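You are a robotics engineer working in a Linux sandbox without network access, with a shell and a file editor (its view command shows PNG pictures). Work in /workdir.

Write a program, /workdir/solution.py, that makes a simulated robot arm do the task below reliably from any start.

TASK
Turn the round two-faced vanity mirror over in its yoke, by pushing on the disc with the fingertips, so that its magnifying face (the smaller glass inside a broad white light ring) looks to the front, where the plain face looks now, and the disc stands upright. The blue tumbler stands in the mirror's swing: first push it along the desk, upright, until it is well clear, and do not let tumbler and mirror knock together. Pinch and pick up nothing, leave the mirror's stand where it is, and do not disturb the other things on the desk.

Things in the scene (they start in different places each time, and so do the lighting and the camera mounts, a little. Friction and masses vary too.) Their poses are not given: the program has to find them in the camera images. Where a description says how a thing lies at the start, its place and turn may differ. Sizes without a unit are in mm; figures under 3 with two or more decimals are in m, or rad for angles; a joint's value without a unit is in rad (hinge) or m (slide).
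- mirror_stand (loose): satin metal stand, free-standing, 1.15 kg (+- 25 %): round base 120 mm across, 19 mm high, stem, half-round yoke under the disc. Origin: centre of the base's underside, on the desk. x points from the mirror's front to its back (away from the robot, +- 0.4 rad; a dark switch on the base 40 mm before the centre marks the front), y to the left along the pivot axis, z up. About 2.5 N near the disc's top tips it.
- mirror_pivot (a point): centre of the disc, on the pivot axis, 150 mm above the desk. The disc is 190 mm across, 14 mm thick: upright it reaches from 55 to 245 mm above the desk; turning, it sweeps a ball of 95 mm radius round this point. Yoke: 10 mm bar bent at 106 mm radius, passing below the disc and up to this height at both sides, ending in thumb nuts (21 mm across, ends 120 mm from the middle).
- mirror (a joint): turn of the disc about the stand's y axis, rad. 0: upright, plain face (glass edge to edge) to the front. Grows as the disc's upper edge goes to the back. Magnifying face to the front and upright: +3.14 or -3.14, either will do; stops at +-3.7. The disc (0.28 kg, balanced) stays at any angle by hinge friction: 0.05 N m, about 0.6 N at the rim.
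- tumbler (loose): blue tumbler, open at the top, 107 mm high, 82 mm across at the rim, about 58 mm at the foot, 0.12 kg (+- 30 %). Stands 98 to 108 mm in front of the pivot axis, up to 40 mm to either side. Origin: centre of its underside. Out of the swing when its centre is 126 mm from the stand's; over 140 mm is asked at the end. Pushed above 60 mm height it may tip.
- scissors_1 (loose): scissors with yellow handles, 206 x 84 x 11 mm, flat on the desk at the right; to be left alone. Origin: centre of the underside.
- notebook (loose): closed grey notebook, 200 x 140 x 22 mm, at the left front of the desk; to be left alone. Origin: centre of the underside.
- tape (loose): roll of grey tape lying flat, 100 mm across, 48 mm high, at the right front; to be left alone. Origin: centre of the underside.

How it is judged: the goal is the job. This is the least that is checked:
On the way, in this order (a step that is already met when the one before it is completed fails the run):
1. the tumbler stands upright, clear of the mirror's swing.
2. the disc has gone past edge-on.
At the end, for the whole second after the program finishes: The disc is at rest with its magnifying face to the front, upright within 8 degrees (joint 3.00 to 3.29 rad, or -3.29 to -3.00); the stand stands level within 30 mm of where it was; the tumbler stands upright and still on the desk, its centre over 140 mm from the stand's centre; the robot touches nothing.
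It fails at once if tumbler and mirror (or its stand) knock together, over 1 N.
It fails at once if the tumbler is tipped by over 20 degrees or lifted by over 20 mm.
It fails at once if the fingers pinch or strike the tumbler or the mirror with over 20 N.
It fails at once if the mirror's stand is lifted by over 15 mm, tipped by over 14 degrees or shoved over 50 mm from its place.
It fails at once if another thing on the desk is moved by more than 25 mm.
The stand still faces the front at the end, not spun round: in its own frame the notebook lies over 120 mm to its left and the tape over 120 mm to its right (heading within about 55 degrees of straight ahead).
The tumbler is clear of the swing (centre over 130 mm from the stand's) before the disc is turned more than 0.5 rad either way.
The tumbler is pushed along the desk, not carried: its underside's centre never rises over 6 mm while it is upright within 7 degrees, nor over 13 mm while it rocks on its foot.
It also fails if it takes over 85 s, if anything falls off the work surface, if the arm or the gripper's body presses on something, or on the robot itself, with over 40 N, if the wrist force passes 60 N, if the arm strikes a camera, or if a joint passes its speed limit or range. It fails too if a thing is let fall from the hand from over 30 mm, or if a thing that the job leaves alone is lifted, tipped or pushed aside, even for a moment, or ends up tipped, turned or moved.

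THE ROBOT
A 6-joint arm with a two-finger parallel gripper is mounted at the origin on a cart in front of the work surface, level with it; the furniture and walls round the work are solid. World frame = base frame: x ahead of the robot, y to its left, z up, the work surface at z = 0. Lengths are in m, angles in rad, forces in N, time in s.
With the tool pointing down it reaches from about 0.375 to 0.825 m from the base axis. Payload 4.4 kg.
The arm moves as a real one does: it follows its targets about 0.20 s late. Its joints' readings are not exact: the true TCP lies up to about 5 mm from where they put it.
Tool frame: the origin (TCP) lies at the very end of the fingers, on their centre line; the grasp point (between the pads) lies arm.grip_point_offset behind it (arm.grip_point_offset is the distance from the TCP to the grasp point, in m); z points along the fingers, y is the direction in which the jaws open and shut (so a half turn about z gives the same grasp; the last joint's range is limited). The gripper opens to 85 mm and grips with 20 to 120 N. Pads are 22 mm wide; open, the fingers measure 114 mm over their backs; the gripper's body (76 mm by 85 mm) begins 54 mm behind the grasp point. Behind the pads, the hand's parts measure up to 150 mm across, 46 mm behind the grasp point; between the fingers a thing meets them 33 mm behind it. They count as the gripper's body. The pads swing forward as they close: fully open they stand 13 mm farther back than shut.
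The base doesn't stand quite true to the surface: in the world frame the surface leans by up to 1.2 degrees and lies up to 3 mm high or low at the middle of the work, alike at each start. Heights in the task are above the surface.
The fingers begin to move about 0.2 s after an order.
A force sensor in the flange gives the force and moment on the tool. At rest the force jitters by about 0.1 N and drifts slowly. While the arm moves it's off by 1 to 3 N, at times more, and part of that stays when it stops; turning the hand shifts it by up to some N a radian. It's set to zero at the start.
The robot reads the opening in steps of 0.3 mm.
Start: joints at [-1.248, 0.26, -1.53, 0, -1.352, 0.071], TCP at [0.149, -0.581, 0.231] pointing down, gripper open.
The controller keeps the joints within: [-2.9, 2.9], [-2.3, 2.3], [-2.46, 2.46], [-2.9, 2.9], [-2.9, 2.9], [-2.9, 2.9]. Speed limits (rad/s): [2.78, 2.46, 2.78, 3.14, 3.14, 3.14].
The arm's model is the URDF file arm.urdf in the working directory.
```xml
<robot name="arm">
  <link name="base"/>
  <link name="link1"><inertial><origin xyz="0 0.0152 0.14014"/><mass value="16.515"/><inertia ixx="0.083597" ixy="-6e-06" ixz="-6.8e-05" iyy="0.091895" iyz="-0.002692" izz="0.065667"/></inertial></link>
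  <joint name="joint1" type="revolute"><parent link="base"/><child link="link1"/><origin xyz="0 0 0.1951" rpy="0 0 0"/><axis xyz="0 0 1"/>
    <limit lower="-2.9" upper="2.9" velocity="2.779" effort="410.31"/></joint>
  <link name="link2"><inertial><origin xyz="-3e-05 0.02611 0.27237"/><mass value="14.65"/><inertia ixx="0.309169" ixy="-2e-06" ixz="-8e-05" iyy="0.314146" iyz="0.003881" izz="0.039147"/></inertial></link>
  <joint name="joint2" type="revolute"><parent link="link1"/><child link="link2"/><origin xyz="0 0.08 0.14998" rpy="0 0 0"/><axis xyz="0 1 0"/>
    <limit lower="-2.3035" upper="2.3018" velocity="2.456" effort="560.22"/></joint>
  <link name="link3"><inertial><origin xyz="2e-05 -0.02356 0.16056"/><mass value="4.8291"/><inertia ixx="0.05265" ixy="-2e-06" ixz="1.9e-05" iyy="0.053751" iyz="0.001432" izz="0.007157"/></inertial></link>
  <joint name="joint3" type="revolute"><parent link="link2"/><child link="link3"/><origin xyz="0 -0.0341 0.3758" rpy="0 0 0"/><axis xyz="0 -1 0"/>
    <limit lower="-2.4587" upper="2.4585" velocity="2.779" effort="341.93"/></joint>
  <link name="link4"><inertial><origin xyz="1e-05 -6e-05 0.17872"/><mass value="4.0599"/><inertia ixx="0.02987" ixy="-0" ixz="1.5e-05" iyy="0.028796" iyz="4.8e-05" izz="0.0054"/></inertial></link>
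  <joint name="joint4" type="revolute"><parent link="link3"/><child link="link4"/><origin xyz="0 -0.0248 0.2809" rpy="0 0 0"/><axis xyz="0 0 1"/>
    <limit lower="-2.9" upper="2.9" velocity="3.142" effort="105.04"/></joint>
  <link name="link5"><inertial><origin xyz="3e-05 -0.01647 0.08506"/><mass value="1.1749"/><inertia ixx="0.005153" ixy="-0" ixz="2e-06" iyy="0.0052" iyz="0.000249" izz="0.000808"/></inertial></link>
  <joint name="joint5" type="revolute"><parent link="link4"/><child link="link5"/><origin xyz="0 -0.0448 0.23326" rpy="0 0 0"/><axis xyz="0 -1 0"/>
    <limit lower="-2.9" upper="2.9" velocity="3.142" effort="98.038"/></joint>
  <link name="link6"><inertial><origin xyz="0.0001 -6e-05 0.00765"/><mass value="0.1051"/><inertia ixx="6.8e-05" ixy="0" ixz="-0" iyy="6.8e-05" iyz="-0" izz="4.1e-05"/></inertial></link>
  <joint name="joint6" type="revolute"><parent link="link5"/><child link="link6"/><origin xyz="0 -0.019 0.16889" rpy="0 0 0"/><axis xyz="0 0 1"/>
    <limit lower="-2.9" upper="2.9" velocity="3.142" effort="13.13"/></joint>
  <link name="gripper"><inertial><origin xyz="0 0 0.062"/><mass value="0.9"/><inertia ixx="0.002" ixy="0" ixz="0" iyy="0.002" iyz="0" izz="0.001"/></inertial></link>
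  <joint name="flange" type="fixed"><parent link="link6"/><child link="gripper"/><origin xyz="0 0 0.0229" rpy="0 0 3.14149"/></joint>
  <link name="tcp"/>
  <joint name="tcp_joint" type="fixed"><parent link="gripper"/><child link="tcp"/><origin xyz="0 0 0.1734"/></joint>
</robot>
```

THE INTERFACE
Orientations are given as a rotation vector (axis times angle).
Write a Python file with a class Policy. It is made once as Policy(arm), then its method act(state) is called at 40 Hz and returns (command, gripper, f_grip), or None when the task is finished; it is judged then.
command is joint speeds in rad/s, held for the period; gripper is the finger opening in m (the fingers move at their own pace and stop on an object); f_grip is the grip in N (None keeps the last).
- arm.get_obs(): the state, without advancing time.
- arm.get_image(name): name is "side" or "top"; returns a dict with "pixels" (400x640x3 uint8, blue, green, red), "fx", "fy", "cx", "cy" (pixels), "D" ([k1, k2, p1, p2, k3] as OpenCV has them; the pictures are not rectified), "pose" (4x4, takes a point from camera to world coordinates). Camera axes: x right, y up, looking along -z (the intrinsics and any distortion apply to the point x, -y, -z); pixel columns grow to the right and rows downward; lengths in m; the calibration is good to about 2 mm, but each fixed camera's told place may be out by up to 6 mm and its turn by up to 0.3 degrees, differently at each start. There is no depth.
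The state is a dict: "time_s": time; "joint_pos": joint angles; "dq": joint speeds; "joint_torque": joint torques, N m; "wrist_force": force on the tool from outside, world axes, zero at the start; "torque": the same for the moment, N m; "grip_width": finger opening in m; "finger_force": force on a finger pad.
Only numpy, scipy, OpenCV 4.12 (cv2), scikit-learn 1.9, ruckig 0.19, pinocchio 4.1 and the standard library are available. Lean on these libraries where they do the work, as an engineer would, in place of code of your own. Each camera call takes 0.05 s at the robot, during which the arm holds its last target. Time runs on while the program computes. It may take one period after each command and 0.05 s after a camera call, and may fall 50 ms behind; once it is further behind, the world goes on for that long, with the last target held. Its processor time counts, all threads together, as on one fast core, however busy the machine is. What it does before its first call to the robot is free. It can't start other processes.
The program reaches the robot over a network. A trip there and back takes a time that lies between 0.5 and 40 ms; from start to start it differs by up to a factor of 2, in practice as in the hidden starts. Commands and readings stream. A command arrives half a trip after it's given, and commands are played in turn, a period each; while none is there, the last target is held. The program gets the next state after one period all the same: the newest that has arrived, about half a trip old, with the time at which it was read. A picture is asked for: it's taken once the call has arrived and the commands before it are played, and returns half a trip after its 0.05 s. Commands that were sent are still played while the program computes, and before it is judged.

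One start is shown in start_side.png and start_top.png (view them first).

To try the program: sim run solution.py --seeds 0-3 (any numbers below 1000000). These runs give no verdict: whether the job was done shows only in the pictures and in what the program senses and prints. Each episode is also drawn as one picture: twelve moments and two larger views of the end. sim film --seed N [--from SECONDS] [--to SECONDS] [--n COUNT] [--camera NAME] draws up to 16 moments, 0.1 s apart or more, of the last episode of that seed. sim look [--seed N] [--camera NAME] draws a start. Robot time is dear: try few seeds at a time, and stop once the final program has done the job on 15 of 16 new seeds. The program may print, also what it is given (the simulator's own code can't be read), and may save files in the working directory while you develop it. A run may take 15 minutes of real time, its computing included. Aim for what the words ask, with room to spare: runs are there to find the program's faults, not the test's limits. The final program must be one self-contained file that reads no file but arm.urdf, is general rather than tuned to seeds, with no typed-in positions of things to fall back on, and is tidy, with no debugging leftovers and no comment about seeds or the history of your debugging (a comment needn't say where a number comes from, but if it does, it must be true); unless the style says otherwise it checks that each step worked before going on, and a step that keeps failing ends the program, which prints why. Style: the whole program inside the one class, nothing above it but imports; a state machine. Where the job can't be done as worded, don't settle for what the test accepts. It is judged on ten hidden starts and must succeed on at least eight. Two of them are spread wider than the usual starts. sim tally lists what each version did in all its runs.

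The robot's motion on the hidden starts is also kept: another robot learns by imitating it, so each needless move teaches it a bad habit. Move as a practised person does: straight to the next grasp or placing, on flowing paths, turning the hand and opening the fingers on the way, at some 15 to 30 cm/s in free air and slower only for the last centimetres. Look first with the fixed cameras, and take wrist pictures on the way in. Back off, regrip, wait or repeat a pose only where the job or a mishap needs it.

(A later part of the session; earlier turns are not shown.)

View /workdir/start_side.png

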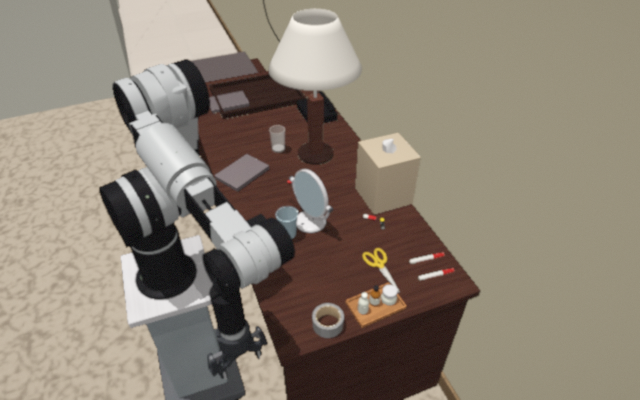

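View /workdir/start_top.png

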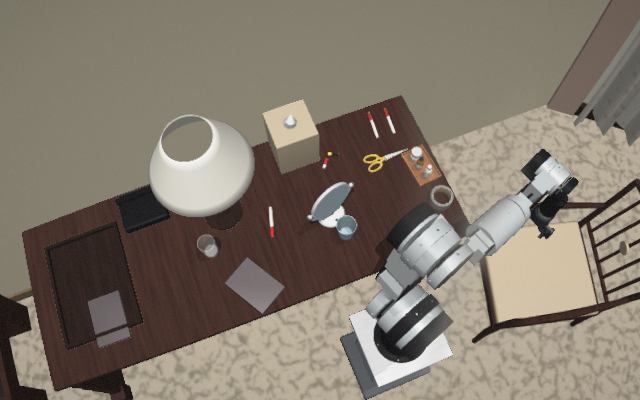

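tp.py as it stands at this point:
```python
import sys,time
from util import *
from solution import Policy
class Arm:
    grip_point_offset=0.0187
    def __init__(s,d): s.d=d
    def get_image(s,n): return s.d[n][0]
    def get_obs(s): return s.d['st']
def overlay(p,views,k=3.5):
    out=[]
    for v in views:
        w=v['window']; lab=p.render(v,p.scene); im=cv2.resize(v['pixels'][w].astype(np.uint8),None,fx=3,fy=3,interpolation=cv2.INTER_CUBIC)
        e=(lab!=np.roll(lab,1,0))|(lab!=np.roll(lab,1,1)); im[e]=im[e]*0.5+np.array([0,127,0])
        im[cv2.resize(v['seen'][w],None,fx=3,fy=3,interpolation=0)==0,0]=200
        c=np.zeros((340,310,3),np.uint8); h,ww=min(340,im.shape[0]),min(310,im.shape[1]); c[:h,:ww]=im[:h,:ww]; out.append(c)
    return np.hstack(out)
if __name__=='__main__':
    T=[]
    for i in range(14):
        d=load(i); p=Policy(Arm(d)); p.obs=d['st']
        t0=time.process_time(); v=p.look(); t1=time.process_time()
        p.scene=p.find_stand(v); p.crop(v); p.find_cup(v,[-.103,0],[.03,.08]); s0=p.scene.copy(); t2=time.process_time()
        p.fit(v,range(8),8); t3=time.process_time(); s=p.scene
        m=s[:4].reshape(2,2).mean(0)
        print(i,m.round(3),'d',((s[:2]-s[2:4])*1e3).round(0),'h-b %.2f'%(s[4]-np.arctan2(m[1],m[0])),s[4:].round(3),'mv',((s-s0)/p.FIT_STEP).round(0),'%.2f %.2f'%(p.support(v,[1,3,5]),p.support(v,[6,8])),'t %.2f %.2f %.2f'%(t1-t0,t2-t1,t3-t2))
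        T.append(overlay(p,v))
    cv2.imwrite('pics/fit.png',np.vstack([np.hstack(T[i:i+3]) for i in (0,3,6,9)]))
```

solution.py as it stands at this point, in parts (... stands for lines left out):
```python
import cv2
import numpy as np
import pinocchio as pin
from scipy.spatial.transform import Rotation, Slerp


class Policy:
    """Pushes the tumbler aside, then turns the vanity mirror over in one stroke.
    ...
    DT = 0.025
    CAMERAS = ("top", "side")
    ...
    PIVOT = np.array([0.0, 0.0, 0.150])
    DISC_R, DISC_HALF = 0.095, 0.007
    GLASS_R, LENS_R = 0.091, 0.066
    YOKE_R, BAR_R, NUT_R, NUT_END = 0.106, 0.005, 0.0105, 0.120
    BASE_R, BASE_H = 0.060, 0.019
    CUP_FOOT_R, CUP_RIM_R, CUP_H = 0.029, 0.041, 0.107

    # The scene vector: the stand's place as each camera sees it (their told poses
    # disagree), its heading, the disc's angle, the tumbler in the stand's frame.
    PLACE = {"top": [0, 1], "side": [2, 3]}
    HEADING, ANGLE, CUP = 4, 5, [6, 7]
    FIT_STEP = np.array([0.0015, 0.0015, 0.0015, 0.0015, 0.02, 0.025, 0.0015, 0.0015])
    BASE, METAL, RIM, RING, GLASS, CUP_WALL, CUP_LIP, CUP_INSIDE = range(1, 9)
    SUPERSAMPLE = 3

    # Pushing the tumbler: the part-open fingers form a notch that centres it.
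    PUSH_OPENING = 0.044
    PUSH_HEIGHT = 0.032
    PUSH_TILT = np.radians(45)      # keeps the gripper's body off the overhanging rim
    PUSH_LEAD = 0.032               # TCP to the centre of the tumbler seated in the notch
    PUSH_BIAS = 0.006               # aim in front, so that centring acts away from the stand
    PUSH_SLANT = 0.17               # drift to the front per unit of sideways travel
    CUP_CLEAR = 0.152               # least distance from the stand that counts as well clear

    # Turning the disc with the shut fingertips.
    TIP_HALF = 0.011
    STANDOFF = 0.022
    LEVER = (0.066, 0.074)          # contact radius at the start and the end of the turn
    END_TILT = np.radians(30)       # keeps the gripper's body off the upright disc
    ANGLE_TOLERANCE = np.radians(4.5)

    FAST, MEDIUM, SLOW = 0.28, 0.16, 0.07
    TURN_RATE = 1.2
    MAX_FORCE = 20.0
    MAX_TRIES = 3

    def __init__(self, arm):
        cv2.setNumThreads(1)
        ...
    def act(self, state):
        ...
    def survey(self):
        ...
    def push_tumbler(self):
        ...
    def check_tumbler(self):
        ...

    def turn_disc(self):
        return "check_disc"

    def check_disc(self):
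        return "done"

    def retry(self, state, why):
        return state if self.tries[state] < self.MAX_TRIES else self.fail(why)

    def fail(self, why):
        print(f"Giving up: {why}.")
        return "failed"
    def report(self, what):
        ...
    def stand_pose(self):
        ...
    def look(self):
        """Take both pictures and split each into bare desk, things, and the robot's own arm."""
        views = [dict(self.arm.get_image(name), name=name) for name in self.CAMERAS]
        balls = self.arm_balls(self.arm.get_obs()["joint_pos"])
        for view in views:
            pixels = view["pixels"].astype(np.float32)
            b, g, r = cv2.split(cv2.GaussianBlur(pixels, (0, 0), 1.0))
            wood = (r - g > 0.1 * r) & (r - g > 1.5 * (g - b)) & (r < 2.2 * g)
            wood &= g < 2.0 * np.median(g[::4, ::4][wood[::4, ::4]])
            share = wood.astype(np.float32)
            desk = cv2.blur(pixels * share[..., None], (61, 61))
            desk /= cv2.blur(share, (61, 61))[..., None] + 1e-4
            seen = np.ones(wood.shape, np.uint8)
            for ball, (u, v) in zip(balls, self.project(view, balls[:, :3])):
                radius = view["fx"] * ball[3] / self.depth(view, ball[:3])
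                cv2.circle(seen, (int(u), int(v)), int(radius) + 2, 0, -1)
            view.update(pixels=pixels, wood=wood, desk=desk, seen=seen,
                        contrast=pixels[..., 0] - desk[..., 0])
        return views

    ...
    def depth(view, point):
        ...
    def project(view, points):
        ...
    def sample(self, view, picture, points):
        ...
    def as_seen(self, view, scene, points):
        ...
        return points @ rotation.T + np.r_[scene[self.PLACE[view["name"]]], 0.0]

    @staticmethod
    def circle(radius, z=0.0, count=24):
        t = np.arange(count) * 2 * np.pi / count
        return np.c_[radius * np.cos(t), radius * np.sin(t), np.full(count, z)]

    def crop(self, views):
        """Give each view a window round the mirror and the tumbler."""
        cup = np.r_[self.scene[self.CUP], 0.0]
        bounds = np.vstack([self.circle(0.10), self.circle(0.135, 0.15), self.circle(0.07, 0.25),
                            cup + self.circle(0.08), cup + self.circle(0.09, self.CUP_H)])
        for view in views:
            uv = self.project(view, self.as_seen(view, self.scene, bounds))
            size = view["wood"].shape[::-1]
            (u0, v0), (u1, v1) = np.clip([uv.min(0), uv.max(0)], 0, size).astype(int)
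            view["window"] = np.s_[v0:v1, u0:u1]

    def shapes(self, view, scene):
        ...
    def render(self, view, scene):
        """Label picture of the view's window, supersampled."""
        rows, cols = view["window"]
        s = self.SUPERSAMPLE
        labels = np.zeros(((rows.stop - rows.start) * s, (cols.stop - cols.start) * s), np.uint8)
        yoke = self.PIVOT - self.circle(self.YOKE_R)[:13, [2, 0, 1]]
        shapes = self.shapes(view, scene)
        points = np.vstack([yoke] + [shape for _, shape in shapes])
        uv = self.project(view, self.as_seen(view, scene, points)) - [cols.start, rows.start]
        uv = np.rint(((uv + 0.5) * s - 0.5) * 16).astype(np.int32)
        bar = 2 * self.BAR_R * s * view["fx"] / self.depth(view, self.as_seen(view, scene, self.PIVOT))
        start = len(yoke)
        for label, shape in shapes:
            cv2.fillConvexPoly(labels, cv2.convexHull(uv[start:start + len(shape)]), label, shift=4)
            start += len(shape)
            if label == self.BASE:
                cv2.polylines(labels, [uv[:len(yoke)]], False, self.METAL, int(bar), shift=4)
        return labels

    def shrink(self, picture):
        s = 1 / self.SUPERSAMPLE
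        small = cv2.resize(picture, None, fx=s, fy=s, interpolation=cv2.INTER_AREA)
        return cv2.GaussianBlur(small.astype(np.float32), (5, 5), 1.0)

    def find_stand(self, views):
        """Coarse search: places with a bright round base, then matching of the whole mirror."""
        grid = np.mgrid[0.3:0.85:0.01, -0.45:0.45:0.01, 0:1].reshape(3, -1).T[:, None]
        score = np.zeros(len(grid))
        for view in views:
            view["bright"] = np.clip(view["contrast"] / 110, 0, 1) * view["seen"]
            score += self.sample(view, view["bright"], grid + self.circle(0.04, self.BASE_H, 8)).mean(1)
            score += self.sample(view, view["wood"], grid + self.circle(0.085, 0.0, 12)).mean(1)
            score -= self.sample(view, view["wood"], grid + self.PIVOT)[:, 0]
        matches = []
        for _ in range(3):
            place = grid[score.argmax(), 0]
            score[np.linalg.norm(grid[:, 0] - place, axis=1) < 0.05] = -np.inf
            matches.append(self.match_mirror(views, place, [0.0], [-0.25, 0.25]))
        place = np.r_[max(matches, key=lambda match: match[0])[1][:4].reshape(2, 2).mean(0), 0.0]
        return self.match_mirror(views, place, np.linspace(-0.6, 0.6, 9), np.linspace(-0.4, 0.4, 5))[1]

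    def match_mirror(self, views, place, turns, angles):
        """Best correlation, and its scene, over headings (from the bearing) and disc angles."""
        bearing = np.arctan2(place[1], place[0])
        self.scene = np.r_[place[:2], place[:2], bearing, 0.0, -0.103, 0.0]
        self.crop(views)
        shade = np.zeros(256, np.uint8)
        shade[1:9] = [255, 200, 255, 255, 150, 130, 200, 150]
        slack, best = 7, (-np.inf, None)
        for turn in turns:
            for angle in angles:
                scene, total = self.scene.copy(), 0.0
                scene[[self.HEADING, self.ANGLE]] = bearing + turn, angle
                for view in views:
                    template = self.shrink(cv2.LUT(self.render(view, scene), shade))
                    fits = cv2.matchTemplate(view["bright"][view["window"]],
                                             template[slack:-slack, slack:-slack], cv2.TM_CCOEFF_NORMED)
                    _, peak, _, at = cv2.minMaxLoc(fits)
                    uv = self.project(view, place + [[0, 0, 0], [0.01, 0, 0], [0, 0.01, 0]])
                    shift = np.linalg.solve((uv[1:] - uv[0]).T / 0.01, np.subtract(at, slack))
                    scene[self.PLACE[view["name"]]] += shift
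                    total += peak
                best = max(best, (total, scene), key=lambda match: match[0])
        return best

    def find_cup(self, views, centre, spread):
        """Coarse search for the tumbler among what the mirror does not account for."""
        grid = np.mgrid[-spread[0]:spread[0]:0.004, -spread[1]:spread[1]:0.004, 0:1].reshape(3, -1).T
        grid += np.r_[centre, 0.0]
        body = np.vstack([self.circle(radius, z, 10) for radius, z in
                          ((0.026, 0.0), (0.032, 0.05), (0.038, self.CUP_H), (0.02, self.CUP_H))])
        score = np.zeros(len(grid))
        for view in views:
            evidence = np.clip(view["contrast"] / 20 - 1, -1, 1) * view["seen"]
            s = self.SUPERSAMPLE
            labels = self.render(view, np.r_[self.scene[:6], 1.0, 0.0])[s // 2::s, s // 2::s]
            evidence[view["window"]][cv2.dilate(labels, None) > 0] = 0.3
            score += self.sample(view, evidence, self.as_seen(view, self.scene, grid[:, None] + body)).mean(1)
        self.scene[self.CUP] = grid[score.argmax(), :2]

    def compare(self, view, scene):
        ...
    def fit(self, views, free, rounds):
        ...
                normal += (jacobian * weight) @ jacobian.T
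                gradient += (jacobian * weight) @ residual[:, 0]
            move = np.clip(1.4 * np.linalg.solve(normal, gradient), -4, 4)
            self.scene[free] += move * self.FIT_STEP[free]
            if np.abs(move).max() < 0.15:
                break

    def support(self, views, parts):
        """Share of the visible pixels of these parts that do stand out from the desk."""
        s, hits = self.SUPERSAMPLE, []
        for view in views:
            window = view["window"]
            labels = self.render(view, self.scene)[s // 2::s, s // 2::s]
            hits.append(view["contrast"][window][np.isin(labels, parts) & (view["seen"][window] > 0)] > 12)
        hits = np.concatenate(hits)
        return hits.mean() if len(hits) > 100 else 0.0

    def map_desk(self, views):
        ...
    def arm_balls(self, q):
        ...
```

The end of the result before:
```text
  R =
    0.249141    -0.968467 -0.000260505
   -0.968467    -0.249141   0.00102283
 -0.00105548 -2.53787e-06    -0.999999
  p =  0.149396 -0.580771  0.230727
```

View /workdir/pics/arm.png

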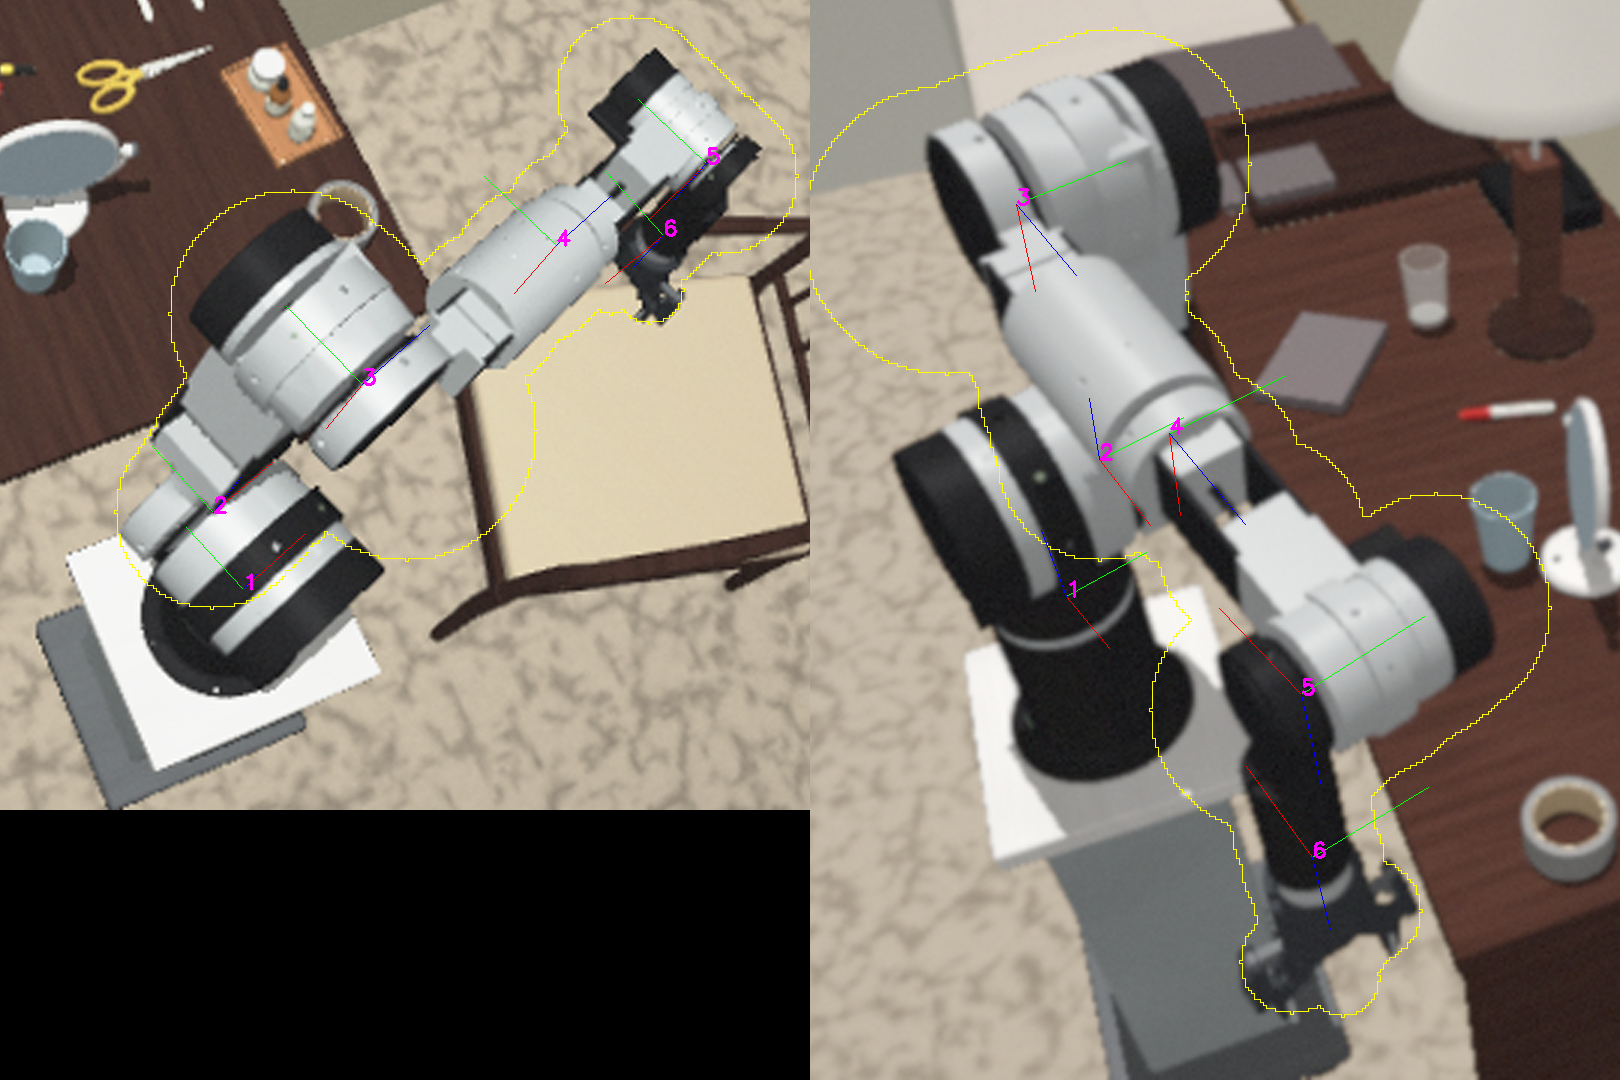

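```bash
cd /workdir; python - <<'E'
s=open('solution.py').read()
a=s.index('    FAST, MEDIUM'); b=s.index('    def retry(')
s=s[:a]+'''    OVER_TOP = 0.288                # fingertip height that passes over the disc
    LEANS = np.radians([18, 30, 0, -18, -30])   # of the wrist to the stand's right

    FAST, MEDIUM, SLOW = 0.28, 0.15, 0.075
    TURN_RATE = 1.3
    BLEND_TIME = 0.5
    MAX_FORCE = 20.0
    MAX_TRIES = 3

    def __init__(self, arm):
        cv2.setNumThreads(1)
        self.arm = arm
        self.model = pin.buildModelFromUrdf("arm.urdf")
        self.data = self.model.createData()
        self.tcp = self.model.getFrameId("tcp")
        self.joint_limit = np.array([2.9, 2.3, 2.46, 2.9, 2.9, 2.9])
        self.state = "survey"
        self.tries = {}
        self.queue = []                 # (joint target, finger opening), one per period
        self.obs = None
        self.target = None              # joint target that the commands so far add up to
        self.opening = 0.085
        self.views = None
        self.scene = None
        self.correction = np.zeros(2)   # stand's place for the arm minus that in the pictures
        self.grip = None                # (lean, jaw direction) of the hand on the disc
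        self.hooked = False             # the fingertips wait behind the disc's upper edge

    def act(self, state):
        self.obs = state
        if self.target is None:
            self.target = np.array(state["joint_pos"], float)
        if np.linalg.norm(state["wrist_force"]) > self.MAX_FORCE:
            self.queue, self.state = [], self.fail("the hand ran into something")
        while not self.queue:
            if self.state in ("done", "failed"):
                return None
            self.tries[self.state] = self.tries.get(self.state, 0) + 1
            self.state = getattr(self, self.state)()
        q, self.opening = self.queue.pop(0)
        command = (q - self.target) / self.DT
        self.target = q
        return command, self.opening, 20.0

    # ------------------------------------------------------------------ states

    def survey(self):
        self.look()
        self.scene = self.find_stand()
        self.crop()
        self.find_cup([-0.103, 0.0], [0.03, 0.08])
        self.fit(range(8), 10)
        if not (self.is_seen(self.MIRROR_PARTS) and self.is_seen(self.CUP_PARTS)):
            return self.retry("survey", "the mirror and the tumbler were not found")
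        self.report("found")
        return "push_tumbler"

    def push_tumbler(self):
        """Push the tumbler to the handier free side, and carry on to behind the disc's top."""
        lead_in = self.over_the_top(self.grip)[::-1] if self.hooked else []
        goals = [self.cup_goal(side, reach, slant) for side in (1, -1)
                 for reach in (0.120, 0.145) for slant in (self.PUSH_SLANT, 0.0)]
        for cost, goal in sorted(zip(self.goal_costs(goals), goals), key=lambda pair: pair[0]):
            if not np.isfinite(cost):
                break
            options = []
            for jaw, lean, disc_jaw in itertools.product((1, -1), self.LEANS, (1, -1)):
                grip = lean, disc_jaw
                path = lead_in + self.push_path(goal, jaw) + self.over_the_top(grip)
                path.append(self.disc_pose(grip, self.scene[self.ANGLE], self.STANDOFF, self.MEDIUM))
                options.append((self.effort(path + self.stroke(grip)), path, grip))
            effort, path, grip = min(options, key=lambda option: option[0])
            if np.isfinite(effort) and self.follow(path):
                self.scene[self.CUP], self.grip, self.hooked = goal, grip, True
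                return "check_tumbler"
        return self.fail("there is no free and reachable way to push the tumbler")

    def check_tumbler(self):
        goal = self.scene[self.CUP]
        self.look()
        self.crop()
        self.find_cup(goal, [0.03, 0.03])
        self.fit(self.CUP, 5)
        if not self.is_seen(self.CUP_PARTS):
            self.find_cup([-0.14, 0.0], [0.08, 0.2])
            self.crop()
            self.fit(self.CUP, 5)
            if not self.is_seen(self.CUP_PARTS):
                return self.fail("the tumbler is not seen standing on the desk")
        self.report("pushed")
        if np.linalg.norm(self.scene[self.CUP]) < self.CUP_CLEAR:
            return self.retry("push_tumbler", "the tumbler stays in the mirror's swing")
        # The notch left the tumbler on the hand's line, which ties the pictures to the arm.
        miss = goal - self.scene[self.CUP]
        print("miss", miss.round(4))
        if np.linalg.norm(miss) < 0.02:
            self.correction += 0.8 * miss[0] * self.stand_pose()[0][:2, 0]
        return "turn_disc"

    def turn_disc(self):
        """Press the disc round to upright from wherever it is, then draw the hand back."""
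        angle = self.scene[self.ANGLE]
        path = self.stroke(self.grip)
        if not self.hooked:
            start = self.disc_pose(self.grip, angle, self.STANDOFF, self.MEDIUM)
            path = (self.over_the_top(self.grip) if angle > -2.4 else []) + [start] + path
        if not self.follow(path):
            return self.fail("the disc is out of reach")
        self.hooked = False
        self.hold(0.1)
        return "withdraw"

    def withdraw(self):
        """Draw the hand back no further than it takes for a camera to see the whole disc."""
        tip, rotation = self.hand_pose(self.target)
        options = []
        for rise, aside in itertools.product((0.07, 0.13), (0.0, -0.06, 0.06, -0.12, 0.12)):
            clear = tip - 0.035 * rotation[:, 2] - [0.008, 0, 0]
            end = clear + [-0.035 - 0.2 * abs(aside), aside, rise]
            relaxed = self.disc_pose(self.grip, -2.0, 0.0, self.FAST)[1]
            path = [(clear, rotation, self.MEDIUM, 0.0), (end, relaxed, self.FAST, 0.0)]
            joints = self.solve(*self.interpolate(path, 8)[:2])
            if joints is not None:
                options.append((self.hidden_share(joints[-1]) + 2 * np.linalg.norm(end - tip), path))
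        if not options or not self.follow(min(options, key=lambda option: option[0])[1]):
            return self.fail("the hand cannot be drawn back")
        self.hold(0.2)
        return "check_disc"

    def check_disc(self):
        self.look()
        self.crop()
        self.find_angle()
        self.fit([self.ANGLE], 4)
        self.fit(range(8), 6)
        self.report("turned")
        if not self.is_seen(self.MIRROR_PARTS):
            return self.fail("the mirror is not seen on its stand")
        if not self.is_seen(self.CUP_PARTS) or np.linalg.norm(self.scene[self.CUP]) < 0.142:
            return self.fail("the tumbler no longer stands clear")
        if abs(self.scene[self.ANGLE] + np.pi) > self.ANGLE_TOLERANCE:
            return self.retry("turn_disc", "the disc does not end upright")
        return "done"

'''+s[b:]
s=s.replace('import cv2\n','import itertools\n\nimport cv2\n',1)
s=s.replace('''    SUPERSAMPLE = 3
''','''    MIRROR_PARTS, CUP_PARTS = [BASE, RIM, RING, GLASS], [CUP_WALL, CUP_LIP, CUP_INSIDE]
    SUPERSAMPLE = 3
''')
s=s.replace('PUSH_HEIGHT = 0.032','PUSH_HEIGHT = 0.037').replace('4.5)\n\n    OVER','4.5)\n    OVER')
# views live on the object
a=s.index('    def look(')
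h,t=s[:a],s[a:]
t=t.replace('views = [dict(','self.views = [dict(').replace('        return views\n','').replace('for view in views','for view in self.views').replace('(self, views, ','(self, ').replace('(self, views)','(self)').replace('(views, ','(').replace('(views)','()')
t=t.replace('np.linspace(-0.6, 0.6, 9)','np.linspace(-1.05, 1.05, 15)').replace('place, [0.0], [-0.25, 0.25]','place, [-0.6, -0.2, 0.2, 0.6], [-0.2, 0.2]')
a=t.index('    def support(')
t=t[:a]+'''    def find_angle(self):
        """Coarse search for the disc's angle; the light ring tells the two faces apart."""
        def misfit(angle):
            scene = self.scene.copy()
            scene[self.ANGLE] = angle
            return -sum(self.compare(view, scene)[2].sum() for view in self.views)

        self.scene[self.ANGLE] = min(-np.pi + 0.2 * np.arange(-3, 18), key=misfit)

    def labels(self, view, scene):
        """Label picture of the view's window at the camera's resolution."""
        s = self.SUPERSAMPLE
        return np.ascontiguousarray(self.render(view, scene)[s // 2::s, s // 2::s])

    def is_seen(self, parts):
        """Whether the visible pixels of these parts do stand out from the desk."""
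        hits = []
        for view in self.views:
            window = view["window"]
            inside = np.isin(self.labels(view, self.scene), parts) & (view["seen"][window] > 0)
            hits.append(view["contrast"][window][inside] > 12)
        hits = np.concatenate(hits)
        print("seen", len(hits), hits.mean())
        return len(hits) > 100 and hits.mean() > 0.8

    def hidden_share(self, q):
        """How much of the disc, and of the tumbler, the arm hides from the better camera."""
        balls = self.arm_balls(q)
        disc = self.PIVOT + self.circle(0.11, count=12)[:, [2, 0, 1]]
        cup = np.r_[self.scene[self.CUP], 0.0] + self.circle(0.03, 0.08, 6)
        shares = []
        for view in self.views:
            uv = self.project(view, self.as_seen(view, self.scene, np.vstack([disc, cup])))
            gaps = np.linalg.norm(uv[:, None] - self.project(view, balls[:, :3]), axis=2)
            hidden = (gaps < view["fx"] * balls[:, 3] / self.depth(view, balls[:, :3])).any(1)
            shares.append([hidden[:len(disc)].mean(), hidden[len(disc):].mean()])
        return np.min(shares, axis=0).sum() + 0.2 * np.max(shares, axis=0)[0]

    # ---------------------------------------------------------------- planning
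    # A waypoint is (fingertip, hand rotation or None for "on the way", speed, opening).

    def cup_goal(self, side, reach, slant):
        x, y = self.scene[self.CUP]
        travel = max(reach - side * y, 0.04)
        return np.array([x - self.PUSH_BIAS - slant * travel, y + side * travel])

    def goal_costs(self, goals):
        """Rate each goal by the hand's travel and by what lies on the desk along the push."""
        cup, tip = self.scene[self.CUP], self.hand_pose(self.target)[0]
        masks = []
        for view in self.views:
            own = np.zeros_like(view["seen"])
            own[view["window"]] = cv2.dilate(self.labels(view, self.scene), np.ones((9, 9)))
            masks.append((view["seen"] > 0) & (own == 0))

        def taken(points):
            """Shares of desk points that hold something, and that no camera sees."""
            bare, shown = np.zeros((2, len(points)), bool)
            for view, mask in zip(self.views, masks):
                world = self.as_seen(view, self.scene, points)
                bare |= self.sample(view, view["wood"] & mask, world)
                shown |= self.sample(view, mask, world)
            return np.mean(shown & ~bare), np.mean(~shown)

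        def lane(start, end, radius):
            outline = np.vstack([self.circle(radius, count=16), self.circle(radius / 2, count=6)])
            return (np.linspace(np.r_[start, 0], np.r_[end, 0], 8)[:, None] + outline).reshape(-1, 3)

        costs = []
        for goal in goals:
            behind = np.array([0, -np.sign(goal[1] - cup[1])])
            hand = taken(lane(cup + 0.05 * behind, cup + 0.09 * behind, 0.04))[0]
            near, unseen = taken(lane((cup + goal) / 2, goal, 0.06))
            struck = taken(lane(cup, goal, 0.036))[0]
            travel = np.linalg.norm(cup + 0.15 * behind - tip[:2]) + 2 * np.linalg.norm(goal - cup)
            cost = travel + 8 * near + 3 * hand + 0.2 * unseen + 2 * (goal[0] - cup[0])
            costs.append(cost if struck < 0.02 else np.inf)
        return costs

    def push_path(self, goal, jaw):
        """Come down beside the tumbler, push it to the goal, and rise away from it."""
        x, y = self.scene[self.CUP]
        side = np.sign(goal[1] - y)
        along = np.array([0, side * np.sin(self.PUSH_TILT), -np.cos(self.PUSH_TILT)])
        rotation = np.c_[np.cross([jaw, 0, 0], along), [jaw, 0, 0], along]
        touch = np.array([x - self.PUSH_BIAS, y - side * self.PUSH_LEAD, self.PUSH_HEIGHT])
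        end = np.array([goal[0], goal[1] - side * self.PUSH_LEAD, self.PUSH_HEIGHT])
        entry = touch + [-0.015, -side * 0.085, 0.085]
        width, path = self.PUSH_OPENING, []
        tip = self.hand_pose(self.target)[0]
        if side * tip[1] > side * entry[1]:
            path += [(np.array([x - 0.045, y + side * 0.04, 0.21]), None, self.FAST, width),
                     (entry + [-0.015, side * 0.01, 0.06], None, self.FAST, width)]
        else:
            path += [(entry + [-0.03, -side * 0.08, 0.05], None, self.FAST, width)]
        return path + [(entry, rotation, self.FAST, width),
                       (touch + [0, -side * 0.028, 0.002], rotation, self.MEDIUM, width),
                       (touch, rotation, self.SLOW, width),
                       (end + [0, side * 0.003, 0], rotation, self.SLOW, width),
                       (end + [0, -side * 0.012, 0.004], rotation, self.SLOW, width),
                       (end + [0, -side * 0.05, 0.05], rotation, self.MEDIUM, width)]

    def over_the_top(self, grip):
        """From in front of the mirror to above the place where the fingers meet the disc."""
        tip, rotation, _, _ = self.disc_pose(grip, self.scene[self.ANGLE], self.STANDOFF, self.FAST)
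        return [(np.array([-0.125, 0.0, 0.20]), None, self.FAST, 0.0),
                (np.array([min(-0.07, tip[0] - 0.02), 0.0, self.OVER_TOP - 0.005]), None, self.FAST, 0.0),
                (np.array([tip[0] + 0.003, 0.0, self.OVER_TOP]), rotation, self.FAST, 0.0)]

    def disc_pose(self, grip, angle, gap, speed):
        """Waypoint a gap off the magnifying face of the disc at this angle.

        The fingers press on the half that began on top, or on the other half if the disc
        has gone too far. The hand tilts as the disc comes round, to stay clear of it.
        """
        lean, jaw = grip
        progress = np.clip(-angle / np.pi, 0, 1)
        lever = np.interp(progress, [0, 1], self.LEVER)
        if self.scene[self.ANGLE] < -np.pi:
            lever = -lever
        rotation = (pin.utils.rotate("x", lean) @ pin.utils.rotate("y", -progress * self.END_TILT)
                    @ np.diag([-jaw, jaw, -1.0]))
        normal, _, up = pin.utils.rotate("y", angle).T
        stand_off = self.DISC_HALF + self.TIP_HALF * abs(rotation[:, 0] @ normal) + gap
        return self.PIVOT + lever * up + stand_off * normal, rotation, speed, 0.0

    def stroke(self, grip):
        """The arc that carries the disc from its angle to upright; slow at both ends."""
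        start = self.scene[self.ANGLE]
        angles = np.linspace(start, -np.pi, 2 + int(abs(start + np.pi) / 0.15))
        return [self.disc_pose(grip, angle, 0.0,
                               self.SLOW if min(start - angle, angle + np.pi) < 0.25 else 0.11)
                for angle in angles]

    def effort(self, path):
        """Joint travel along a path, plus a charge for a straight wrist and for an arm
        that swings wide of the middle of the desk; infinite if out of reach."""
        joints = self.solve(*self.interpolate(path, 10)[:2], margin=0.05)
        if joints is None:
            return np.inf
        travel = np.abs(np.diff(joints, axis=0, prepend=[self.target])).sum(0) @ [1, 1, 1, 0.5, 0.5, 0.3]
        wide = max(np.abs(self.arm_balls(q)[:, 1]).max() for q in joints[-14:-8:2])
        return travel + 20 * max(wide - 0.15, 0) + 10 * max(0.4 - np.abs(joints[:, 4]).min(), 0)

    # ------------------------------------------------------------------ motion

    def hand_pose(self, q):
        """Fingertip and hand rotation in the stand's frame."""
        pin.framesForwardKinematics(self.model, self.data, q)
        tool, (rotation, place) = self.data.oMf[self.tcp], self.stand_pose()
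        return (tool.translation - place) @ rotation, rotation.T @ tool.rotation

    def interpolate(self, path, every=1):
        """Fingertips, rotations and openings in time, from the present target along the
        waypoints. A moving average rounds the corners and ramps the speed."""
        path = [(*self.hand_pose(self.target), 0.0, self.opening)] + path
        tips = np.array([waypoint[0] for waypoint in path])
        spans = np.linalg.norm(np.diff(tips, axis=0), axis=1) / [w[2] for w in path[1:]] + 1e-4
        keys = [i for i, waypoint in enumerate(path) if waypoint[1] is not None]
        rotations = Rotation.from_matrix([path[i][1] for i in keys])
        for i, j, turn in zip(keys, keys[1:], (rotations[:-1].inv() * rotations[1:]).magnitude()):
            spans[i:j] *= max(1.0, turn / self.TURN_RATE / spans[i:j].sum())
        knots = np.r_[0, np.cumsum(spans)]
        window = np.hanning(int(self.BLEND_TIME / self.DT) + 1)
        times = np.arange(-self.BLEND_TIME, knots[-1] + self.BLEND_TIME + self.DT, self.DT).clip(0, knots[-1])
        quats = Slerp(knots[keys], rotations)(times).as_quat()
        quats[1:] *= np.cumprod(np.sign((quats[1:] * quats[:-1]).sum(1)))[:, None]
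        columns = [np.interp(times, knots, column) for column in tips.T] + list(quats.T)
        smooth = np.array([np.convolve(c, window / window.sum(), "valid") for c in columns]).T
        openings = np.array([w[3] for w in path])[np.searchsorted(knots, times[len(window) // 2:])]
        pick = np.arange(len(smooth) - 1, 0, -every)[::-1]
        return smooth[pick, :3], Rotation.from_quat(smooth[pick, 3:]).as_matrix(), openings[pick]

    def solve(self, tips, rotations, margin=0.015):
        """Joint angles that track the poses on from the present target, or None."""
        rotation, place = self.stand_pose()
        q, joints = self.target, []
        for tip, hand in zip(tips @ rotation.T + place, rotation @ rotations):
            goal = pin.SE3(hand, tip)
            for _ in range(12):
                jacobian = pin.computeFrameJacobian(self.model, self.data, q, self.tcp)
                tool = pin.updateFramePlacement(self.model, self.data, self.tcp)
                error = pin.log6(tool.actInv(goal)).vector
                step = np.linalg.solve(jacobian.T @ jacobian + 1e-7 * np.eye(6), jacobian.T @ error)
                q = q + step * min(1.0, 0.4 / (np.abs(step).max() + 1e-9))
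                if error @ error < 1e-5:
                    break
            else:
                return None
            if (np.abs(q) > self.joint_limit - margin).any():
                return None
            joints.append(q)
        return np.array(joints)

    def follow(self, path):
        """Queue the motion along a path, slowed if a joint would be hurried; False if out of reach."""
        tips, rotations, openings = self.interpolate(path)
        joints = self.solve(tips, rotations)
        if joints is None:
            return False
        joints = np.vstack([self.target, joints])
        haste = (np.abs(np.diff(joints, axis=0)) / self.DT / self.model.velocityLimit).max() / 0.7
        ticks = np.linspace(0, len(tips), int(len(tips) * max(haste, 1.0)) + 1)[1:]
        joints = np.array([np.interp(ticks, np.arange(len(joints)), column) for column in joints.T]).T
        self.queue = list(zip(joints, openings[np.ceil(ticks).astype(int) - 1]))
        return True

    def hold(self, seconds):
        """Let the arm catch up with the end of the queued motion."""
        self.queue += self.queue[-1:] * int(round(seconds / self.DT))

    def arm_balls(self, q):
        """Balls (x, y, z, radius) that cover the arm and the hand."""
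        pin.framesForwardKinematics(self.model, self.data, np.asarray(q, float))
        joints, tool = self.data.oMi, self.data.oMf[self.tcp]
        links = [(joints[2], [0, 0.03, 0], [0, 0.04, 0.376], 0.075),
                 (joints[3], [0, 0.01, 0], [0, 0.095, 0], 0.095),
                 (joints[4], [0, 0, -0.28], [0, 0, -0.03], 0.065),
                 (joints[4], [0, 0, 0], [0, 0, 0.2], 0.045),
                 (joints[5], [0, 0, 0], [0, 0.105, 0], 0.06),
                 (tool, [0, 0, -0.36], [0, 0, -0.10], 0.045),
                 (tool, [0, -0.04, -0.085], [0, 0.04, -0.085], 0.032),
                 (tool, [0, 0, -0.05], [0, 0, -0.01], 0.022)]
        share = np.linspace(0, 1, 7)[:, None]
        return np.vstack([np.c_[((1 - share) * a + share * b) @ frame.rotation.T + frame.translation,
                                np.full(7, radius)] for frame, a, b, radius in links])
'''
t=t.replace('''            s = self.SUPERSAMPLE
            labels = self.render(view, np.r_[self.scene[:6], 1.0, 0.0])[s // 2::s, s // 2::s]
''','''            labels = self.labels(view, np.r_[self.scene[:6], 1.0, 0.0])
''')
open('solution.py','w').write(h+t)
E
cat > plan.py <<'E'
# offline: reach and clearance of the planned motion over synthetic layouts
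import sys,time,io,contextlib
from tp import *
import pinocchio as pin
def box(x,y,z,n=(3,3,4)): return np.array(np.meshgrid(np.linspace(*x,n[0]),np.linspace(*y,n[1]),np.linspace(*z,n[2]))).reshape(3,-1).T
def hand(w):
    h=w/2; tips=[];body=[box((-.038,.038),(-.0425,.0425),(-.2,-.073),(5,5,6))]
    for s in (1,-1):
        tips.append(box((-.011,.011),(s*h,s*(h+.0145)),(-.04,0)))
        body+= [box((-.0135,.0135),(s*h,s*(h+.033)),(-.065,-.045)),box((-.0195,.0195),(s*.005,s*(h+.014)),(-.1,-.045)),box((-.012,.012),(s*.03,s*(.062+h*.3)),(-.11,-.08))]
    return np.vstack(tips),np.vstack(body)
def cyl(r,z,R,H): 
    a=r-R;b=np.abs(z)-H; return np.hypot(np.maximum(a,0),np.maximum(b,0))+np.minimum(np.maximum(a,b),0)
def disc(P,th):
    Q=(P-[0,0,.15])@pin.utils.rotate('y',th); return cyl(np.hypot(Q[:,1],Q[:,2]),Q[:,0],.095,.007).min()
def stand(P):
    Q=P-[0,0,.15]; y=np.hypot(np.hypot(Q[:,1],Q[:,2])-.106,Q[:,0])-.005; y[Q[:,2]>0]=1
    return min(y.min(),cyl(np.hypot(Q[:,0],Q[:,2]),np.abs(Q[:,1])-.108,.0105,.012).min(),cyl(np.hypot(P[:,0],P[:,1]),P[:,2],.06,.019).min())
def cup(P,c): return cyl(np.hypot(P[:,0]-c[0],P[:,1]-c[1]),P[:,2]-.0535,.029+.012*P[:,2].clip(0,.107)/.107,.0535).min()
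def lamp(B): return (cyl(np.hypot(B[:,0]-.75,B[:,1]-.49),B[:,2]-.56,np.interp(B[:,2]-B[:,3]*.6,[.48,.645],[.17,.075]),.085)-B[:,3]).min()
def play(p):
    Q=p.queue; p.queue=[]; p.target=Q[-1][0]; p.opening=Q[-1][1]; return Q
def run(p):
    c0=p.scene[6:8].copy(); th0=p.scene[5]; t0=time.process_time()
    r=p.push_tumbler(); t1=time.process_time()-t0
    if r=='failed': return 'NOPLAN'
    goal=p.scene[6:8].copy(); A=play(p); 
    if p.turn_disc()=='failed': return 'NOTURN'
    B=play(p); t0=time.process_time()
    if p.withdraw()=='failed': return 'NOBACK'
    t2=time.process_time()-t0
    C=play(p); m={}
    def rec(k,v): m[k]=min(m.get(k,1),v)
    side=np.sign(goal[1]-c0[1]); c=c0.copy(); ph=0; th=th0;w=.085
    for k,S in enumerate((A,B,C)):
        for q,o in S:
            w+=np.clip(o-w,-.002,.002)
            t,R=p.hand_pose(q); T,Bd=[x@R.T+t for x in hand(w)]; al=np.vstack([T,Bd])
            if k==0:
                if ph==0 and t[2]<.045: ph=1
                if ph==1:
                    if side*(t[1]+side*.032-c[1])>0: c=np.array([t[0],t[1]+side*.032])
                    if t[2]>.06: ph=2
                if ph!=1: rec('tipcup',cup(T,c))
                rec('discA',disc(al,th0))
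            elif k==1:
                while disc(T,th)<0 and th>-3.7: th-=.005
                rec('discB',disc(Bd,th))
            else: rec('discC',disc(al,th))
            rec('cup',cup(Bd,c)); rec('stand',stand(al)); b=p.arm_balls(q); rec('lamp',lamp(b)); rec('low',(b[:35,2]-b[:35,3]).min())
    J=np.array([q for q,_ in A+B+C])
    return 'side %+d lean %3.0f T %.1f %.1f %.1f th %.2f v %.2f q5 %.2f q3 %.2f hid %.2f cpu %.2f %.2f '%(side,np.degrees(p.grip[0]),len(A)/40,len(B)/40,len(C)/40,th,np.abs(np.diff(J,axis=0)).max()*40,np.abs(J[:,4]).min(),J[:,2].min(),p.hidden_share(J[-1]),t1,t2)+' '.join('%s %.0f'%(k,v*1e3) for k,v in sorted(m.items()))
if __name__=='__main__':
  if sys.argv[1]=='real':
    for i in range(14):
        d=load(i); p=Policy(Arm(d)); p.obs=d['st']; p.target=d['st']['joint_pos']
        with contextlib.redirect_stdout(io.StringIO()): p.survey()
        print(i,p.scene[[0,1,4,5,7]].round(2),run(p))
  else:
    rng=np.random.default_rng(0); d=load(0)
    for i in range(int(sys.argv[1])):
        p=Policy(Arm(d)); p.obs=d['st']; p.target=d['st']['joint_pos']; p.look()
        for v in p.views: v['wood'][:]=True
        x,y=rng.uniform(.48,.74),rng.uniform(-.2,.27)
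        p.scene=np.r_[x,y,x,y,np.arctan2(y,x)+rng.uniform(-.85,.85),rng.uniform(-.33,.33),rng.uniform(-.108,-.098),rng.uniform(-.045,.045)]; p.crop()
        s=p.scene[[0,1,4,5,7]].round(2)
        with contextlib.redirect_stdout(io.StringIO()): r=run(p)
        print(i,s,r)
E
export OMP_NUM_THREADS=1; python plan.py real; python plan.py 60
```

```text
Giving up: there is no free and reachable way to push the tumbler.
0 [ 0.62 -0.01 -0.23  0.08  0.03] NOPLAN
Giving up: there is no free and reachable way to push the tumbler.
1 [ 0.56  0.23  0.93  0.05 -0.01] NOPLAN
Giving up: there is no free and reachable way to push the tumbler.
2 [ 0.56  0.07  0.07 -0.07  0.02] NOPLAN
Giving up: there is no free and reachable way to push the tumbler.
3 [ 0.66 -0.12 -0.14  0.15 -0.01] NOPLAN
Giving up: there is no free and reachable way to push the tumbler.
4 [ 0.62 -0.09 -0.47  0.23 -0.01] NOPLAN
Giving up: there is no free and reachable way to push the tumbler.
5 [ 0.67 -0.05 -0.21 -0.19 -0.01] NOPLAN
Giving up: there is no free and reachable way to push the tumbler.
6 [ 0.59 -0.13  0.02  0.12  0.01] NOPLAN
Giving up: there is no free and reachable way to push the tumbler.
7 [ 0.61 -0.05 -0.78  0.19  0.03] NOPLAN
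Giving up: there is no free and reachable way to push the tumbler.
8 [ 0.52  0.03 -0.25 -0.15 -0.01] NOPLAN
Giving up: there is no free and reachable way to push the tumbler.
9 [ 0.7  -0.15 -0.02 -0.21  0.03] NOPLAN
Giving up: there is no free and reachable way to push the tumbler.
10 [ 0.55  0.07 -0.06  0.   -0.03] NOPLAN
Giving up: there is no free and reachable way to push the tumbler.
11 [ 0.55 -0.01 -0.55  0.19  0.03] NOPLAN
Giving up: there is no free and reachable way to push the tumbler.
12 [ 0.64  0.06 -0.54  0.24 -0.02] NOPLAN
Giving up: there is no free and reachable way to push the tumbler.
13 [ 0.72  0.09 -0.01  0.26  0.04] NOPLAN
0 [ 0.65 -0.07 -0.89 -0.32  0.04] NOPLAN
1 [ 0.64  0.14  0.29  0.29 -0.04] NOPLAN
2 [ 0.7  -0.18  0.13 -0.21  0.  ] NOPLAN
3 [ 0.56 -0.   -0.8  -0.25  0.01] NOPLAN
4 [ 0.64 -0.02  0.81  0.32  0.01] NOPLAN
5 [ 0.66 -0.02 -0.65  0.15 -0.02] NOPLAN
6 [ 0.61  0.22  1.08 -0.09 -0.02] NOPLAN
7 [ 0.63 -0.04 -0.25  0.26  0.01] NOPLAN
8 [ 0.5   0.19  0.85 -0.17 -0.04] NOPLAN
9 [ 0.57 -0.13 -0.31  0.2  -0.04] NOPLAN
10 [ 0.59 -0.11 -0.88  0.05  0.02] NOPLAN
11 [ 0.53  0.24  0.2  -0.26  0.04] NOPLAN
12 [ 0.59  0.25  0.4  -0.05  0.04] NOPLAN
13 [ 0.73  0.02  0.46 -0.    0.03] NOPLAN
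14 [0.59 0.15 0.6  0.29 0.02] NOPLAN
15 [ 0.72  0.25 -0.49  0.24  0.04] NOPLAN
16 [ 0.52  0.26  1.12  0.21 -0.02] NOPLAN
17 [ 0.69  0.23 -0.07  0.03  0.04] NOPLAN
18 [ 0.49  0.14  0.48 -0.31 -0.04] NOPLAN
19 [ 0.68  0.04  0.79 -0.29 -0.04] NOPLAN
20 [ 0.57  0.    0.8   0.04 -0.02] NOPLAN
21 [ 0.71 -0.09 -0.77 -0.14  0.  ] NOPLAN
22 [ 0.69  0.06 -0.27 -0.06  0.01] NOPLAN
23 [ 0.73 -0.03  0.05  0.06 -0.03] NOPLAN
24 [ 0.59  0.23 -0.41  0.21  0.03] NOPLAN
25 [ 0.48 -0.03 -0.78  0.1   0.02] NOPLAN
26 [ 0.73 -0.14  0.43 -0.29 -0.01] NOPLAN
27 [ 0.61  0.26  0.87 -0.13  0.03] NOPLAN
28 [ 0.71  0.04 -0.21  0.33 -0.03] NOPLAN
29 [0.71 0.18 0.54 0.3  0.02] NOPLAN
30 [ 0.7  -0.08 -0.73  0.11 -0.03] NOPLAN
31 [0.58 0.23 0.48 0.05 0.  ] NOPLAN
32 [ 0.62 -0.16  0.57  0.05  0.02] NOPLAN
33 [ 0.73  0.08 -0.2  -0.21 -0.03] NOPLAN
34 [ 0.63  0.08  0.92 -0.28  0.02] NOPLAN
35 [ 0.53 -0.02 -0.78  0.15 -0.01] NOPLAN
36 [ 0.71  0.02  0.73  0.18 -0.03] NOPLAN
37 [ 0.5  -0.17  0.3   0.09 -0.03] NOPLAN
38 [ 0.66 -0.05  0.28 -0.03  0.03] NOPLAN
39 [ 0.5   0.07 -0.37  0.2   0.04] NOPLAN
40 [ 0.53  0.25  0.96 -0.01  0.01] NOPLAN
41 [ 0.65  0.23 -0.4   0.22 -0.02] NOPLAN
42 [ 0.74  0.17  0.2  -0.05 -0.04] NOPLAN
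43 [ 0.66  0.17  0.76 -0.12 -0.02] NOPLAN
44 [ 0.57 -0.    0.06 -0.26 -0.04] NOPLAN
45 [ 0.67  0.2  -0.32  0.13  0.04] NOPLAN
46 [ 0.7  -0.    0.81  0.31  0.02] NOPLAN
47 [0.72 0.02 0.65 0.13 0.02] NOPLAN
48 [ 0.63 -0.16 -0.43 -0.28 -0.01] NOPLAN
49 [ 0.59  0.08 -0.51  0.29  0.03] NOPLAN
50 [ 0.71  0.07 -0.68  0.14  0.03] NOPLAN
51 [ 0.62  0.18  1.13 -0.1  -0.01] NOPLAN
52 [ 0.68  0.01  0.16 -0.25 -0.02] NOPLAN
53 [ 0.53  0.21  0.48 -0.01 -0.04] NOPLAN
54 [ 0.66 -0.05 -0.62  0.12 -0.02] NOPLAN
55 [ 0.73 -0.11 -0.12 -0.31  0.03] NOPLAN
56 [ 0.69  0.06 -0.38  0.04  0.02] NOPLAN
57 [ 0.67  0.1   0.34 -0.28  0.01] NOPLAN
58 [ 0.58  0.27  1.15 -0.23  0.02] NOPLAN
59 [ 0.52 -0.05  0.26  0.26 -0.02] NOPLAN
```

```bash
cd /workdir; cat > dbg.py <<'E'
from tp import *
np.set_printoptions(precision=3,suppress=True,linewidth=150)
d=load(0); p=Policy(Arm(d)); p.obs=d['st']; p.target=d['st']['joint_pos']; p.survey()
goals=[p.cup_goal(s,.12,.17) for s in (1,-1)]; print(goals,p.goal_costs(goals))
g=(0.3,1); path=p.push_path(goals[0],1)+p.over_the_top(g)+p.stroke(g)
t,R,_=p.interpolate(path,10); p.joint_limit=p.joint_limit+9
for n in range(1,len(t)):
    j=p.solve(t[:n],R[:n]); print(t[n-1],None if j is None else j[-1])
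    if j is None: break
E
python dbg.py
```

```text
seen 2293 1.0
seen 934 0.9978586723768736
  0.0 s found: stand (0.618, -0.006) heading -0.23, disc 0.076 rad, tumbler [-0.1    0.032] from the stand
[array([-0.121,  0.12 ]), array([-0.132, -0.12 ])] [np.float64(0.7903132007827185), np.float64(1.1464551407486154)]
[-0.321 -0.663  0.23 ] None
```

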